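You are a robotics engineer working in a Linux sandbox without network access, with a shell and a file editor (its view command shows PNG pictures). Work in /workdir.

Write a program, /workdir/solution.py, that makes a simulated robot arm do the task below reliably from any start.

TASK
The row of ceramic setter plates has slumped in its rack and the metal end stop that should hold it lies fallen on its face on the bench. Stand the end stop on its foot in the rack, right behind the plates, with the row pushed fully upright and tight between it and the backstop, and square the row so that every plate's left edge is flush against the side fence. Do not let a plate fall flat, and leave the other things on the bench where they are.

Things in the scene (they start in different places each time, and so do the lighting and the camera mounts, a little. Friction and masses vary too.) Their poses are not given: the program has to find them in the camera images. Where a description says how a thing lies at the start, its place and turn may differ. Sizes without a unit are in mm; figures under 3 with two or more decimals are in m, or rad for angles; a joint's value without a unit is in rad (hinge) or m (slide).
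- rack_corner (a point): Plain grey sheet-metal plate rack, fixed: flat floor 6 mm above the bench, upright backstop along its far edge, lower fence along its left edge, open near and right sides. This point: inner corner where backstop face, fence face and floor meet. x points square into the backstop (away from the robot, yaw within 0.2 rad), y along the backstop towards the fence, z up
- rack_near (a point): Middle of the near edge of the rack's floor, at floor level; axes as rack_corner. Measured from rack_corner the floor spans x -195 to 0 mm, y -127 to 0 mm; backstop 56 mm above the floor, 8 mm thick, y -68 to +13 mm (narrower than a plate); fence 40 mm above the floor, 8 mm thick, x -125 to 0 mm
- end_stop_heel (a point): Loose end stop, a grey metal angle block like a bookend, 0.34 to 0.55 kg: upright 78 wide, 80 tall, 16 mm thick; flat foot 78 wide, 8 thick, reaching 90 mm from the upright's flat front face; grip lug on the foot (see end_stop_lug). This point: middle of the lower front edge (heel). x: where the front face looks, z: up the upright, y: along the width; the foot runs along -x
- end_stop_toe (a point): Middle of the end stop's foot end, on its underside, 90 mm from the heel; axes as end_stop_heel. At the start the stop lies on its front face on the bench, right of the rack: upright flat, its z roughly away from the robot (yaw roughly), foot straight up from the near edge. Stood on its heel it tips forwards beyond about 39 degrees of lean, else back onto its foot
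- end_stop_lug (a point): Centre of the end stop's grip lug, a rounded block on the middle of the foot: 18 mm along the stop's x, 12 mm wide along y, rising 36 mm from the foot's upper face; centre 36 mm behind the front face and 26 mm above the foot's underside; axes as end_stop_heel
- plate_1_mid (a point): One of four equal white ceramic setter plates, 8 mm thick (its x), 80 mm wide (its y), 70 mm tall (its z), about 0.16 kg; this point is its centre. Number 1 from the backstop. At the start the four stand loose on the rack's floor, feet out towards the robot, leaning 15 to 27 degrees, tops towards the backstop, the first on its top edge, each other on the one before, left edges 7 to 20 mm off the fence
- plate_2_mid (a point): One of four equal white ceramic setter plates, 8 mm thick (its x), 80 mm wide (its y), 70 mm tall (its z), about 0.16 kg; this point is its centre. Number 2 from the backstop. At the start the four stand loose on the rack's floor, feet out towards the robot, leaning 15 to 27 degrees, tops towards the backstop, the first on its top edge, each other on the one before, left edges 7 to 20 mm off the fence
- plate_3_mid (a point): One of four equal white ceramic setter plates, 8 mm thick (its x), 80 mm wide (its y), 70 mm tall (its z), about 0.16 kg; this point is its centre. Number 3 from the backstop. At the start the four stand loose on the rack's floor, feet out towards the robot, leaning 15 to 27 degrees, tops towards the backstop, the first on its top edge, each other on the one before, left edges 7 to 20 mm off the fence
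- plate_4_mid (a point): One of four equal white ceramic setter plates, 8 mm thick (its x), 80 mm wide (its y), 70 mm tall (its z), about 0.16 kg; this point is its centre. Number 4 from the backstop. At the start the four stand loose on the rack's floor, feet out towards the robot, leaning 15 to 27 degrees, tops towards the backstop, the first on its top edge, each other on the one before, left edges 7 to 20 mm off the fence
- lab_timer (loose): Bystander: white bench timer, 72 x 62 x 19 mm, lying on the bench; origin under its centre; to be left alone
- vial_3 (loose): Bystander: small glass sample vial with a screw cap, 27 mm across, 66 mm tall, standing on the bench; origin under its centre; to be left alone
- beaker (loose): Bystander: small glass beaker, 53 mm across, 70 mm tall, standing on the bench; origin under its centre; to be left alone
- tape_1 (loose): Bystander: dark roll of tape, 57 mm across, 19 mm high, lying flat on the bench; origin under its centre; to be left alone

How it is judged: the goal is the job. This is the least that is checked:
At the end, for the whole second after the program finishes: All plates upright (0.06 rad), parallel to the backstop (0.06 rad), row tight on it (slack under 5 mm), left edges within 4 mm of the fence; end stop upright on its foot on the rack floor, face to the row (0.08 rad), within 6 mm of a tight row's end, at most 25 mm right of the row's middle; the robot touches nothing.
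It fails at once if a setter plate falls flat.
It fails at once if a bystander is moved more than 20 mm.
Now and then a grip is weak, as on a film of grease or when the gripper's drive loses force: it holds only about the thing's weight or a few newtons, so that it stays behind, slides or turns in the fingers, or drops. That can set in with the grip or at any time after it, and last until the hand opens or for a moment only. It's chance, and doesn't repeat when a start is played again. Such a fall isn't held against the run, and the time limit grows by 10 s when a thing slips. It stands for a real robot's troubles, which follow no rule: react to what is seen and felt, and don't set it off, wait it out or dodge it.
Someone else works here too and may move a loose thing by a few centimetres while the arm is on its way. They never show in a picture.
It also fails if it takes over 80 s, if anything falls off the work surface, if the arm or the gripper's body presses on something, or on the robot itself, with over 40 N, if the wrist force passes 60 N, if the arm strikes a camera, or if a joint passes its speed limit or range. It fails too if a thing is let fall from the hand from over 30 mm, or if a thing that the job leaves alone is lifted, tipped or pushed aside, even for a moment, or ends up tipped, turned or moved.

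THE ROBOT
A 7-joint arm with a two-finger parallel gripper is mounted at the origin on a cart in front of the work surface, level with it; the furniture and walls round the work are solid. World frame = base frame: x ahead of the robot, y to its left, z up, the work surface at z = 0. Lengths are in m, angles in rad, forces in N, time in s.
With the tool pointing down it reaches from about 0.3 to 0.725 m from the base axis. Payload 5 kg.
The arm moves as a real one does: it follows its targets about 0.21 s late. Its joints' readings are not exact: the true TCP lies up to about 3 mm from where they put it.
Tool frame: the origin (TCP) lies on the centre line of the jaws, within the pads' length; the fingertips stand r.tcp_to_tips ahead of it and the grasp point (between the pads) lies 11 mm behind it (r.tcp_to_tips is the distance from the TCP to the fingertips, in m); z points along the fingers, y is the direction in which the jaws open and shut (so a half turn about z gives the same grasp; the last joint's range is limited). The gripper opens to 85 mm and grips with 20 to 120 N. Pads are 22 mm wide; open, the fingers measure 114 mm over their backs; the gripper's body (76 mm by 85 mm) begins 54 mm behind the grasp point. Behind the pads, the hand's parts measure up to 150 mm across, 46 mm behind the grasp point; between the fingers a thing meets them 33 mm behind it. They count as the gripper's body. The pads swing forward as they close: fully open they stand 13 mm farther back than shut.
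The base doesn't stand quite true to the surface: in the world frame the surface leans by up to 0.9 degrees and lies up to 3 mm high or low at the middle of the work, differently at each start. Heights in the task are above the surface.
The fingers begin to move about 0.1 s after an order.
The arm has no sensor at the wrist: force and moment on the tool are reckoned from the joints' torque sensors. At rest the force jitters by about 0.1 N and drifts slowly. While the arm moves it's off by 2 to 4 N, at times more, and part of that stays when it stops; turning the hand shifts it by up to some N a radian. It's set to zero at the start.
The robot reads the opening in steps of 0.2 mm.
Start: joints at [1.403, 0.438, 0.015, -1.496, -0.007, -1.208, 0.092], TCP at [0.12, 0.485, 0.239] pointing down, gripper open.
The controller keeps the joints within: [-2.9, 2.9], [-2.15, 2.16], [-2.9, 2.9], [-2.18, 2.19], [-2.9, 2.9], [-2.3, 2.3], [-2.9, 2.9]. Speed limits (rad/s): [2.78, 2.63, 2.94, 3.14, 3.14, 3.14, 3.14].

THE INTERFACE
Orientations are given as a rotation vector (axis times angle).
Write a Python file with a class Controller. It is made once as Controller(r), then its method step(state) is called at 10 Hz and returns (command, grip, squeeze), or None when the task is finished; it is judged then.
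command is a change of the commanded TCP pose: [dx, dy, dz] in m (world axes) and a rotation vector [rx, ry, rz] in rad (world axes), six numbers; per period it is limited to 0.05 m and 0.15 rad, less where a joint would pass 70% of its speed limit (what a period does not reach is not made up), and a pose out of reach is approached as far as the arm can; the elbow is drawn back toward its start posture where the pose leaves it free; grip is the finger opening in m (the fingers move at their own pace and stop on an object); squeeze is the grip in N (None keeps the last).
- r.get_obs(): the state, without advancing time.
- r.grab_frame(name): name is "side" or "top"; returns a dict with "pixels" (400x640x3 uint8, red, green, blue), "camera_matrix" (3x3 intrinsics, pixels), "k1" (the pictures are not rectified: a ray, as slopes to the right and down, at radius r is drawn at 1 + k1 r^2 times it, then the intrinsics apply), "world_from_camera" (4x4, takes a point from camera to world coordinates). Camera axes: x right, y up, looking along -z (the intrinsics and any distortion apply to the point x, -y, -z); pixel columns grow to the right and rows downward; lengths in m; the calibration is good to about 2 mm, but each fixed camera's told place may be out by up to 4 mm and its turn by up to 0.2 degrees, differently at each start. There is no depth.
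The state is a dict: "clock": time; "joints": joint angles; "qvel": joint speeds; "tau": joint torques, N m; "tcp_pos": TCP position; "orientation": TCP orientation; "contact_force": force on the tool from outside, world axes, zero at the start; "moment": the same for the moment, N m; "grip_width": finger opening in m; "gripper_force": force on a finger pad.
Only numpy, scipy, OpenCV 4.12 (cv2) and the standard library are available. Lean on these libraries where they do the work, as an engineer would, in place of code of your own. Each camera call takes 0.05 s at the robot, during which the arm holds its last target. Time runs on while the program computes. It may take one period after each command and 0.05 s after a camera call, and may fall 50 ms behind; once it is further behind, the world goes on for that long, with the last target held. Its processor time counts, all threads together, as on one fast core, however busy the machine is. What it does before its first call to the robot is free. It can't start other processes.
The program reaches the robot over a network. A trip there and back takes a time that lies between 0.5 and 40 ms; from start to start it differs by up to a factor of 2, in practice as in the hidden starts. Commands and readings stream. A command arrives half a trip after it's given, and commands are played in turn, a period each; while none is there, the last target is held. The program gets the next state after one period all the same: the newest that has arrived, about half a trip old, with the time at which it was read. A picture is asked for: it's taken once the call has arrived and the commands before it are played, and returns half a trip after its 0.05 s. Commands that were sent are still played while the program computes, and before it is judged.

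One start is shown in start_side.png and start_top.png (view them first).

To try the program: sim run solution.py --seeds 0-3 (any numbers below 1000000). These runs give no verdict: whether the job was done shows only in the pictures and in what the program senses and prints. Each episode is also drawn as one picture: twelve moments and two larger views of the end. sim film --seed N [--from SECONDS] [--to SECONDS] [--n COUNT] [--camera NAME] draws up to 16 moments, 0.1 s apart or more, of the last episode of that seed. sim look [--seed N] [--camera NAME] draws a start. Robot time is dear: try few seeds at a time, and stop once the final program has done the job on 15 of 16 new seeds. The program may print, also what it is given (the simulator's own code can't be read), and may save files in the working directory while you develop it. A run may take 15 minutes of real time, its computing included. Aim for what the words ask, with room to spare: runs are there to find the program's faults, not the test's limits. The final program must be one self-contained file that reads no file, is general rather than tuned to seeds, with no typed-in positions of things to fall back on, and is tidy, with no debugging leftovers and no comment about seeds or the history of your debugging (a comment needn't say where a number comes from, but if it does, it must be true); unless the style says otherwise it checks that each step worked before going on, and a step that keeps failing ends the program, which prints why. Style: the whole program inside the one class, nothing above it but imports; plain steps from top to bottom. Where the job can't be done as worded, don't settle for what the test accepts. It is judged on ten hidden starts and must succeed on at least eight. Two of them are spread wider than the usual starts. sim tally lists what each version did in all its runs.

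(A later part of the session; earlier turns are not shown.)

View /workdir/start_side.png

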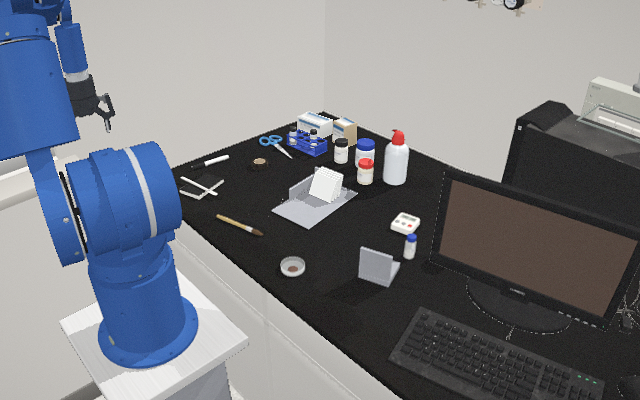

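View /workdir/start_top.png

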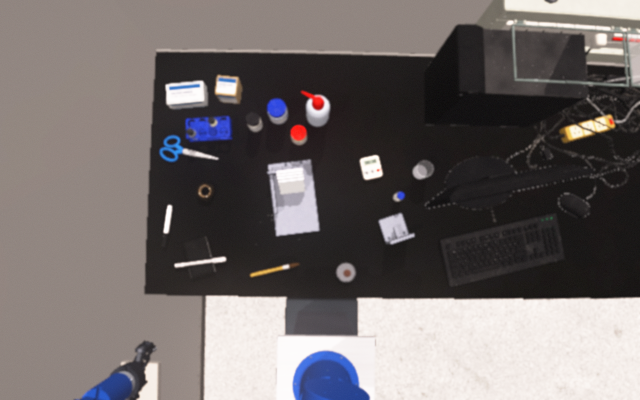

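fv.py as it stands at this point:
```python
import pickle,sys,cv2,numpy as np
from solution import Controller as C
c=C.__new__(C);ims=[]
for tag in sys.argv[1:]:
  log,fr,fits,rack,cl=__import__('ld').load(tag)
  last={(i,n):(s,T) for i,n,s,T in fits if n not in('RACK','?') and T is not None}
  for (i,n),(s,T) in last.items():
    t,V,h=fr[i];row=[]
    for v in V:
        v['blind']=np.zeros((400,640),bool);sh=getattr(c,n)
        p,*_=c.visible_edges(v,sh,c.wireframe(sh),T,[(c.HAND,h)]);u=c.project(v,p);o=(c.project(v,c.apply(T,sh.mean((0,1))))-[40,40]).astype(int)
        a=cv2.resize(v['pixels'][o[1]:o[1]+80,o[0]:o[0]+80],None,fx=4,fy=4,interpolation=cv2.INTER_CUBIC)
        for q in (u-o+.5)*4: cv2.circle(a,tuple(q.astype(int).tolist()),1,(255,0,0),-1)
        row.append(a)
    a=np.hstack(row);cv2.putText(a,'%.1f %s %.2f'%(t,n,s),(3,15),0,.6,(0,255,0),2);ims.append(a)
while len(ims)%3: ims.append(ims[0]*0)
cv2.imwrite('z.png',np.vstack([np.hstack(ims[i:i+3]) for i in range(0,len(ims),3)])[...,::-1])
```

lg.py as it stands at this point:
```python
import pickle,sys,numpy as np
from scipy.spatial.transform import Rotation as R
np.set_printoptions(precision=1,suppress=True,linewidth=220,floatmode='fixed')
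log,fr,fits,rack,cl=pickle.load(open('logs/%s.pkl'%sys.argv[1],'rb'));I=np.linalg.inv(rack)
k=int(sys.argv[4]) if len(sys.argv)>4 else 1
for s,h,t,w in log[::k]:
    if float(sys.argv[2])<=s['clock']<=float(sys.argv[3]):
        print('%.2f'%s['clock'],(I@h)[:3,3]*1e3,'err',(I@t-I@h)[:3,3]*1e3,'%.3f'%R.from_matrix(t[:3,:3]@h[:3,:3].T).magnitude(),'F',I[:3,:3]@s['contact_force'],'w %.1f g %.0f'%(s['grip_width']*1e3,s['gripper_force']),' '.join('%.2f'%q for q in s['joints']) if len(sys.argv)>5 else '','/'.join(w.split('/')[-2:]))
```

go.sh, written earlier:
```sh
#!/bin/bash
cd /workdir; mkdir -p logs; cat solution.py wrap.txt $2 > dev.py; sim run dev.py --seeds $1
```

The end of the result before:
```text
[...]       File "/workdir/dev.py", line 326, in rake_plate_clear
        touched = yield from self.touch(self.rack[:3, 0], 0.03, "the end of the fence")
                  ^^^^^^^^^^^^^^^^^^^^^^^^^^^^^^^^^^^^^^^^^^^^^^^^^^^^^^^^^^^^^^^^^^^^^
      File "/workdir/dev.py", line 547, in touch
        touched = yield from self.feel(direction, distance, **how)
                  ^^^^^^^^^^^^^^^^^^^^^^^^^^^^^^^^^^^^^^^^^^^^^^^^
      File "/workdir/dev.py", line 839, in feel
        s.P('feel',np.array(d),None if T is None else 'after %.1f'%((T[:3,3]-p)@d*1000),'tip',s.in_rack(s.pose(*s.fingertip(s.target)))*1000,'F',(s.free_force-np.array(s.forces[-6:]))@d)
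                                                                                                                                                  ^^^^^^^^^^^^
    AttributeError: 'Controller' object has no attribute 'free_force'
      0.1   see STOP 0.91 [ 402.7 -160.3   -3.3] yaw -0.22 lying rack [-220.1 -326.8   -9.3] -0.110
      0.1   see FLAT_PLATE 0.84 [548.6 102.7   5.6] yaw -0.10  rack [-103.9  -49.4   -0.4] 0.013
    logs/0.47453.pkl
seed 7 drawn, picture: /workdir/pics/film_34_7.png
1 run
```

```bash
cd /workdir; sed -i 's/s.free_force/np.median(s.forces[-20:],0)/' wrap.txt; ./go.sh 7; python3 fv.py 0.47453
```

```text
seed 7: ran (76.98 s, 0.4 s of it while the program computed)
  peaks (forces smoothed over 0.04 s; joint_speed as a share of its limit): {'wrist_N': 53.11, 'joint_speed': 0.62}
  printed:
      0.1   see STOP 0.91 [ 402.7 -160.2   -3.3] yaw -0.22 lying rack [-220.1 -326.7   -9.3] -0.113
      0.1   see FLAT_PLATE 0.83 [548.6 102.7   5.5] yaw -0.10  rack [-103.9  -49.4   -0.5] 0.012
    logs/0.47453.pkl
      5.2 feel [ 1.  -0.1  0. ] after 14.3 tip [-123.7    4.    28. ] F [-0.4 -0.5 -0.6  5.2 13.  21.2]
      5.2 shift x 1.3
     10.3 feel [ 0  0 -1] after 7.1 tip [-40.2 -50.    6.4] F [ 0.6  0.7  0.7  4.2  8.9 14.9]
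     10.3 shift z 0.9
     14.2   see FLAT_PLATE 0.78 [478.3  77.    6.7] yaw -0.18  rack [-172.2  -82.6   -0.2] -0.072
     21.3 feel [ 0  0 -1] after 13.4 tip [-163.7  -75.2   -1.4] F [ 0.6  0.8  0.5 -0.1  6.2 16.5]
     27.4 feel [ 0  0 -1] after 3.2 tip [-32.4 -58.   32.8] F [-0.6 -0.1  0.1  3.8  8.2 13.3]
     29.0   see FLAT_PLATE 0.40 [491.8  69.5   3.8] yaw 0.44  rack [-158.   -88.6   -3.1] 0.552
     30.3   see STOP 0.91 [ 401.6 -162.7    0. ] yaw -0.22 lying rack [-222.2 -329.3   -6.9] -0.113
    32.6 s, install_stop: the hand met something on its way.
     34.5 feel [ 0  0 -1] after 7.7 tip [-181.2 -332.5   18.1] F [-0.2  0.2  0.3  1.5 29.2 34.5]
     36.3   see STOP 0.91 [ 400.2 -164.4   -0.1] yaw -0.23 lying rack [-223.4 -331.1   -7. ] -0.119
     39.1   see STOP 0.90 [ 397.9 -168.1   24.6] yaw -0.24 lying rack [-225.3 -335.    17.7] -0.133
     44.1 feel [ 0  0 -1] after 8.8 tip [-150.8 -311.2   41.5] F [-1.7 -1.4 -0.6  5.  12.1 16.6]
     46.7   see STOP 0.85 [ 477.8 -143.2    3.2] yaw 0.96  rack [-148.6 -301.6   -3.7] 1.071
     49.5   see STOP 0.74 [ 478.  -143.5   31.1] yaw 0.94  rack [-148.3 -301.9   24.2] 1.048
     53.4 feel [ 0  0 -1] after 2.4 tip [-111.1  -52.    27.2] F [-0.9 -0.6 -0.6  1.7 20.1  7.8]
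     53.4 shift z 6.6
     56.9 feel [0.1 1.  0. ] after 14.3 tip [-73.1 -37.7  22.5] F [ 0.4 -0.8  4.6  7.8 12.2 15.8]
     56.9 shift y 1.3
     58.6 feel [ 1.  -0.1  0. ] after 6.2 tip [-66.9 -41.5  22.5] F [-0.5  2.3  7.   8.5 14.7 17.4]
     58.6 shift x -3.9
     64.2 feel [0.1 1.  0. ] after 6.9 tip [-25.  -78.1  26. ] F [-1.7 -0.7  5.3  8.8 13.4 17. ]
     67.2 feel [0.1 1.  0. ] after 6.8 tip [ -7.  -78.2  26. ] F [ 0.1  1.4  6.3 10.  15.3 19. ]
     72.6 feel [ 1.  -0.1  0. ] after 16.2 tip [-43.8 -40.   28. ] F [ 0.4 -0.3  1.2  9.9 26.8 43.9]
     73.6 shift x 4.2
     75.6   see STOP 0.71 [621.5 103.7  15.4] yaw -0.11  rack [-33.1 -41.8   1.8] -0.005
     75.6   see TIGHT_ROW 0.85 [664.  143.2  13. ] yaw -0.14  rack [ 4.8  2.2 -0.6] -0.032
    Done: the row is upright, tight and square, with the end stop behind it.
    maxF 55 at 72.6 finish_row/tighten_row/move
    0.47453 q4 -1.89..-0.77 q6 -1.88..-0.15 q7 -2.38..0.54
seed 7 drawn, picture: /workdir/pics/film_35_7.png
1 run
```

```bash
cd /workdir; cat > tl.py <<'E'
import sys,ld,numpy as np,itertools
log=ld.load(sys.argv[1])[0]
key=lambda l:'/'.join([w for w in l[3].split('/')[1:] if w not in('wait','feel')][-2:])
for k,g in itertools.groupby(log,key):
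    g=list(g);print('%5.1f %4.1f F%3.0f %s'%(g[0][0]['clock'],len(g)/10,max(np.linalg.norm(l[0]['contact_force']) for l in g),k))
E
python3 tl.py 0.47453; python3 lg.py 0.47453 31.6 35;echo;  python3 lg.py 0.47453 52.5 55;echo;  python3 lg.py 0.47453 72.2 73.2; sim film --seed 7 --from 14 --to 30 --n 16
```

View /workdir/z.png

```text
  0.1  2.5 F  3 rake_plate_clear/move
  3.5  1.8 F 19 rake_plate_clear/touch
  5.2  2.6 F 31 rake_plate_clear/move
  7.8  2.5 F 12 rake_plate_clear/touch
 10.3  0.4 F 18 rake_plate_clear/draw_off
 10.8  0.2 F  4 rake_plate_clear
 10.9  0.1 F  1 rake_plate_clear/settle
 11.1  3.0 F  4 rake_plate_clear/move
 14.1  0.2 F  4 rake_plate_clear
 14.2  3.2 F  5 grip_flat_plate/move
 17.6  0.1 F  2 grip_flat_plate/settle
 17.7  0.7 F  4 grip_flat_plate/move
 18.4  0.4 F  3 grip_flat_plate/settle
 18.8  2.5 F  7 grip_flat_plate/touch
 21.3  0.5 F 17 grip_flat_plate/draw_off
 21.8  0.2 F  2 grip_flat_plate
 22.0  0.8 F  3 grip_flat_plate/settle
 22.8  0.3 F 10 grasp/set_jaws
 23.1  0.3 F 10 lift/move
 23.4  2.2 F  5 lean_plate_on_row/move
 25.6  0.4 F  4 lean_plate_on_row/settle
 26.0  0.5 F  5 lean_plate_on_row/move
 26.5  0.9 F  8 lean_plate_on_row/touch
 27.4  0.3 F 15 lean_plate_on_row/set_jaws
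 27.7  1.3 F  4 lean_plate_on_row/move
 29.0  1.4 F  5 hover_over_stop/move
 30.6  1.0 F  3 grip_stop/move
 31.6  0.2 F  3 grip_stop/settle
 31.8  0.5 F 25 grasp/set_jaws
 32.3  0.2 F 40 lift/move
 32.5  0.1 F 46 move/guard
 32.6  1.9 F 26 
 34.5  0.5 F 34 set_jaws
 35.0  1.0 F  4 move
 36.0  0.5 F  3 hover_over_stop/move
 36.6  1.0 F  3 grip_stop/move
 37.6  0.2 F  4 grip_stop/settle
 37.8  0.5 F 17 grasp/set_jaws
 38.3  0.4 F 17 lift/move
 38.7  0.4 F  5 carry/check_hold
 39.1  1.3 F  5 carry/move
 40.5  1.8 F  5 stand_stop_up/move
 42.3  1.8 F 10 stand_stop_up/touch
 44.1  0.4 F 14 stand_stop_up/set_jaws
 44.5  1.1 F  4 stand_stop_up/move
 45.6  1.3 F  4 hover_over_stop/move
 47.0  1.0 F  2 grip_stop/move
 48.0  0.2 F  1 grip_stop/settle
 48.2  0.5 F 24 grasp/set_jaws
 48.7  0.4 F 19 lift/move
 49.1  0.4 F  6 carry/check_hold
 49.5  1.9 F  5 carry/move
 51.6  1.1 F  6 set_stop_in_rack/move
 52.7  0.7 F 17 set_stop_in_rack/touch
 53.4  0.3 F  4 set_stop_in_rack/draw_off
 53.7  1.3 F  7 push_row_upright/move
 55.0  1.9 F 15 push_row_upright/touch
 56.9  0.4 F 25 push_row_upright/draw_off
 57.3  0.1 F  4 push_row_upright
 57.4  1.2 F 18 push_row_upright/touch
 58.6  0.1 F 21 push_row_upright/move
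 58.7  0.4 F 22 push_row_upright/set_jaws
 59.1  0.5 F  4 push_row_upright/move
 59.6  3.3 F  3 square_row/move
 62.9  1.3 F 16 square_row/touch
 64.2  1.7 F 20 square_row/move
 65.9  1.3 F 20 square_row/touch
 67.2  1.2 F 25 square_row/move
 68.4  2.2 F  4 tighten_row/move
 70.6  2.0 F 35 tighten_row/touch
 72.6  1.0 F 55 tighten_row/move
 73.6  2.0 F  4 park/move
 75.6  0.1 F  1 
31.69 [-192.1 -333.7   17.2] err [ 0.4 -0.5 -5.3] 0.003 F [-0.0 -2.2  1.1] w 45.0 g 0  grip_stop/settle
31.79 [-192.0 -333.9   14.4] err [ 0.3 -0.3 -2.4] 0.002 F [-0.7 -2.4 -0.7] w 45.0 g 0  set_jaws/wait
31.89 [-191.5 -333.9   13.6] err [-0.2 -0.2 -1.7] 0.003 F [-1.2 -2.2  0.1] w 45.0 g 0  set_jaws/wait
31.99 [-191.3 -334.0   13.3] err [-0.4 -0.2 -1.3] 0.002 F [-1.0 -2.8  0.7] w 33.0 g 0  set_jaws/wait
32.09 [-191.4 -333.8   13.0] err [-0.4 -0.4 -1.1] 0.002 F [-0.5  4.4  4.1] w 18.0 g 2  set_jaws/wait
32.19 [-191.4 -333.8   13.0] err [-0.3 -0.4 -1.0] 0.002 F [-2.2  2.0 24.8] w 11.2 g 34  set_jaws/wait
32.29 [-191.3 -333.8   12.9] err [-0.4 -0.3  2.7] 0.002 F [-5.0  3.1 32.6] w 11.2 g 35  lift/move
32.39 [-191.2 -333.9   12.9] err [-0.5 -0.2 11.5] 0.002 F [-6.3  4.0 39.0] w 11.2 g 36  lift/move
32.49 [-191.2 -334.0   12.9] err [-1.1  1.3  7.8] 0.000 F [-7.1  5.4 45.3] w 11.2 g 37  move/guard
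32.59 [-190.6 -334.1   13.6] err [-1.7  1.5  7.1] 0.002 F [ 1.1 -2.3 -3.3] w 11.2 g 31  back_out/wait
32.69 [-191.4 -333.5   15.8] err [-0.9  0.9  4.9] 0.001 F [ 0.7 -2.6 -3.1] w 11.2 g 31  back_out/wait
32.79 [-192.1 -333.3   18.0] err [-0.2  0.6  2.7] 0.001 F [-0.2 -2.6 -4.0] w 11.2 g 31  back_out/wait
32.89 [-192.1 -333.1   19.7] err [-0.2  0.5  1.0] 0.002 F [-0.7 -2.1 -4.4] w 11.2 g 31  feel/wait
32.99 [-192.0 -332.9   20.5] err [-0.3  0.3  0.2] 0.002 F [ 0.1 -2.2 -4.7] w 11.2 g 31  feel/wait
33.09 [-192.0 -332.6   20.8] err [-0.3 -0.1 -0.9] 0.002 F [-0.6 -2.7 -5.2] w 11.2 g 31  feel/feel
33.19 [-192.1 -332.3   20.8] err [-0.2 -0.3 -1.7] 0.002 F [-0.2 -2.4 -4.1] w 11.2 g 31  feel/feel
33.29 [-192.1 -332.1   20.8] err [-0.1 -0.5 -2.5] 0.001 F [ 0.4 -1.9 -3.4] w 11.2 g 31  feel/feel
33.39 [-192.3 -331.8   20.6] err [ 0.1 -0.8 -3.1] 0.001 F [ 1.0 -2.1 -3.8] w 11.2 g 31  feel/feel
33.49 [-192.6 -331.6   20.5] err [ 0.3 -1.1 -3.8] 0.001 F [ 0.2 -2.2 -3.7] w 11.2 g 31  feel/feel
33.59 [-192.8 -331.5   20.3] err [ 0.5 -1.2 -4.4] 0.001 F [ 0.6 -2.5 -4.7] w 11.2 g 31  feel/feel
33.69 [-193.2 -331.8   20.2] err [ 0.9 -0.8 -5.1] 0.001 F [ 0.2 -3.0 -3.7] w 11.2 g 31  feel/feel
33.79 [-192.0 -332.3   19.8] err [-0.3 -0.3 -5.5] 0.003 F [-0.1 -3.0 -3.9] w 11.2 g 31  feel/feel
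33.89 [-191.3 -332.5   19.3] err [-1.0 -0.1 -5.8] 0.005 F [-0.4 -4.0 -3.2] w 11.2 g 31  feel/feel
33.99 [-191.6 -332.4   17.5] err [-0.7 -0.3 -4.8] 0.004 F [-0.1 -1.9 -3.9] w 11.2 g 31  feel/feel
34.09 [-192.1 -332.3   15.6] err [-0.2 -0.4 -3.7] 0.002 F [-0.7 -1.6 -3.5] w 11.2 g 31  feel/feel
34.19 [-192.4 -332.2   14.2] err [ 0.1 -0.4 -3.1] 0.001 F [-1.5 -2.1 -3.3] w 11.2 g 31  feel/feel
34.29 [-192.3 -332.3   13.4] err [ 0.0 -0.4 -3.1] 0.001 F [-0.5 -2.8 -2.2] w 11.2 g 31  feel/feel
34.39 [-192.3 -332.5   13.0] err [ 0.0 -0.2  0.0] 0.001 F [-1.9  0.8 25.5] w 11.2 g 35  feel/feel
34.49 [-192.3 -332.5   13.0] err [ 0.0 -0.2  0.0] 0.001 F [-2.5  0.2 30.9] w 11.2 g 35  set_jaws/wait
34.59 [-192.3 -332.5   13.0] err [-0.0 -0.1  0.0] 0.001 F [-3.6  3.3 33.8] w 11.2 g 36  set_jaws/wait
34.69 [-192.4 -332.4   12.7] err [ 0.1 -0.3  0.2] 0.001 F [-1.6 -2.7  0.4] w 23.3 g 0  set_jaws/wait
34.79 [-192.5 -332.3   12.6] err [ 0.2 -0.4  0.4] 0.000 F [-1.5 -2.7  0.4] w 38.1 g 0  set_jaws/wait
34.89 [-192.5 -332.3   12.6] err [ 0.3 -0.3  0.4] 0.000 F [-2.0 -3.1  0.2] w 44.2 g 0  set_jaws/wait
34.99 [-192.6 -332.3   12.5] err [ 0.9 -0.4  5.0] 0.000 F [-1.7 -3.3 -0.2] w 44.2 g 0  back_out/move

52.56 [-124.9  -58.1   24.6] err [ 2.6  4.8 -3.3] 0.001 F [-0.9 -2.1 -3.2] w 9.4 g 81  set_stop_in_rack/move
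52.66 [-123.8  -55.6   23.2] err [ 1.5  2.3 -1.9] 0.000 F [-0.8 -1.4 -4.5] w 9.4 g 81  feel/wait
52.76 [-123.1  -54.2   22.4] err [ 0.8  0.9 -1.0] 0.001 F [-0.4 -1.7 -5.9] w 9.4 g 81  feel/wait
52.86 [-122.4  -53.5   21.8] err [ 0.1  0.1 -1.1] 0.001 F [-0.1 -2.0 -4.7] w 9.4 g 81  feel/feel
52.96 [-121.6  -53.0   21.3] err [-0.7 -0.3 -1.1] 0.001 F [-1.1 -3.1 -4.3] w 9.4 g 81  feel/feel
53.06 [-120.7  -52.6   20.8] err [-1.6 -0.8 -1.2] 0.002 F [-0.9 -2.2 -4.3] w 9.4 g 81  feel/feel
53.16 [-120.4  -52.4   19.9] err [-1.9 -0.9 -1.0] 0.002 F [-0.9 -0.9 -2.0] w 9.4 g 81  feel/feel
53.26 [-121.1  -53.0   19.0] err [-1.2 -0.4  0.0] 0.002 F [-2.6  1.3 16.4] w 9.4 g 83  feel/feel
53.36 [-121.2  -52.9   19.1] err [-1.1 -0.4  5.9] 0.002 F [-0.5 -1.5  4.1] w 9.4 g 82  set_stop_in_rack/draw_off
53.46 [-121.5  -53.0   19.1] err [-0.8 -0.3  6.9] 0.002 F [-1.2 -2.2  2.9] w 9.4 g 82  set_stop_in_rack/draw_off
53.56 [-121.6  -52.9   20.5] err [-0.7 -0.5  0.5] 0.002 F [-1.4 -2.0 -3.0] w 9.4 g 81  set_stop_in_rack/draw_off
53.66 [-120.1  -52.3   23.7] err [-1.7 -1.0 -2.7] 0.007 F [-2.4 -2.1 -3.2] w 9.4 g 81  push_row_upright/move
53.76 [-119.6  -52.1   25.0] err [-0.5 -1.2 -4.0] 0.009 F [-1.6 -3.1 -3.0] w 9.4 g 81  push_row_upright/move
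53.86 [-120.6  -52.3   23.8] err [ 3.1 -1.0 -2.8] 0.006 F [-1.4 -2.4 -3.2] w 9.4 g 81  push_row_upright/move
53.96 [-120.4  -52.4   23.2] err [ 6.4 -0.9 -2.2] 0.005 F [-1.3 -2.4 -2.9] w 9.4 g 81  push_row_upright/move
54.06 [-120.5  -53.3   22.7] err [10.4 -0.1 -1.7] 0.002 F [-2.1 -2.6 -2.8] w 9.4 g 81  push_row_upright/move
54.16 [-119.5  -54.0   22.8] err [13.9  0.7 -1.8] 0.001 F [-0.8 -1.7 -3.9] w 9.4 g 81  push_row_upright/move
54.26 [-114.2  -53.1   23.6] err [13.2 -0.2 -2.6] 0.004 F [-0.6 -3.1 -6.0] w 9.4 g 81  push_row_upright/move
54.36 [-109.6  -52.8   23.0] err [13.0 -0.6 -2.0] 0.003 F [-1.1 -2.6 -3.0] w 9.4 g 81  push_row_upright/move
54.46 [-105.8  -53.1   21.8] err [13.3 -0.3 -0.8] 0.001 F [-1.9 -2.3 -4.1] w 9.4 g 81  push_row_upright/move
54.56 [-101.7  -53.2   21.3] err [12.6 -0.1 -0.3] 0.001 F [-2.1 -2.6 -2.5] w 9.4 g 81  push_row_upright/move
54.66 [-97.2 -53.1  21.3] err [10.7 -0.2 -0.3] 0.001 F [-3.0 -1.9 -3.6] w 9.4 g 81  push_row_upright/move
54.76 [-93.3 -53.1  21.4] err [ 8.5 -0.3 -0.4] 0.001 F [-3.7 -2.5 -4.8] w 9.4 g 81  push_row_upright/move
54.86 [-89.9 -53.1  21.4] err [ 5.6 -0.3 -0.4] 0.001 F [-1.7 -1.9 -4.5] w 9.4 g 81  push_row_upright/move
54.96 [-87.2 -53.1  21.4] err [ 2.9 -0.3 -0.4] 0.001 F [-2.0 -2.5 -4.7] w 9.4 g 81  feel/wait

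72.26 [-58.2 -40.0  21.0] err [ 4.4 -0.0 -0.1] 0.001 F [-2.8 -3.2 -0.7] w 39.9 g 1  feel/feel
72.36 [-57.1 -39.9  21.0] err [ 4.5 -0.1  0.0] 0.001 F [-11.4  -2.0   2.2] w 39.9 g 5  feel/feel
72.46 [-56.8 -39.9  20.6] err [-0.0 -0.1  0.4] 0.002 F [-28.3  -0.6  20.2] w 40.1 g 13  feel/feel
72.56 [-56.5 -39.9  20.5] err [-4.3 -0.1  0.4] 0.003 F [-45.5  -2.3  30.7] w 40.1 g 22  tighten_row/move
72.66 [-56.5 -39.5  20.8] err [-8.3 -0.5  0.2] 0.004 F [-44.4 -13.5  16.4] w 40.1 g 21  tighten_row/move
72.76 [-56.9 -39.8  21.2] err [-8.9 -0.2  4.4] 0.003 F [-17.4  -3.1  -5.5] w 39.9 g 7  tighten_row/move
72.86 [-57.3 -40.3  22.2] err [-11.6   0.3  16.6] 0.006 F [-4.5 -2.7 -1.9] w 39.9 g 1  tighten_row/move
72.96 [-58.9 -40.2  24.4] err [-14.6   0.2  34.3] 0.008 F [ 0.3 -2.8 -1.2] w 39.9 g 0  tighten_row/move
73.06 [-62.2 -36.2  29.2] err [-16.7  -3.8  52.7] 0.010 F [ 0.1 -2.0 -0.5] w 39.9 g 0  tighten_row/move
73.16 [-68.5 -35.0  40.2] err [-15.8  -5.0  65.1] 0.007 F [-1.6 -1.4 -0.4] w 39.9 g 0  tighten_row/move
picture: /workdir/pics/part_0_7.png
```

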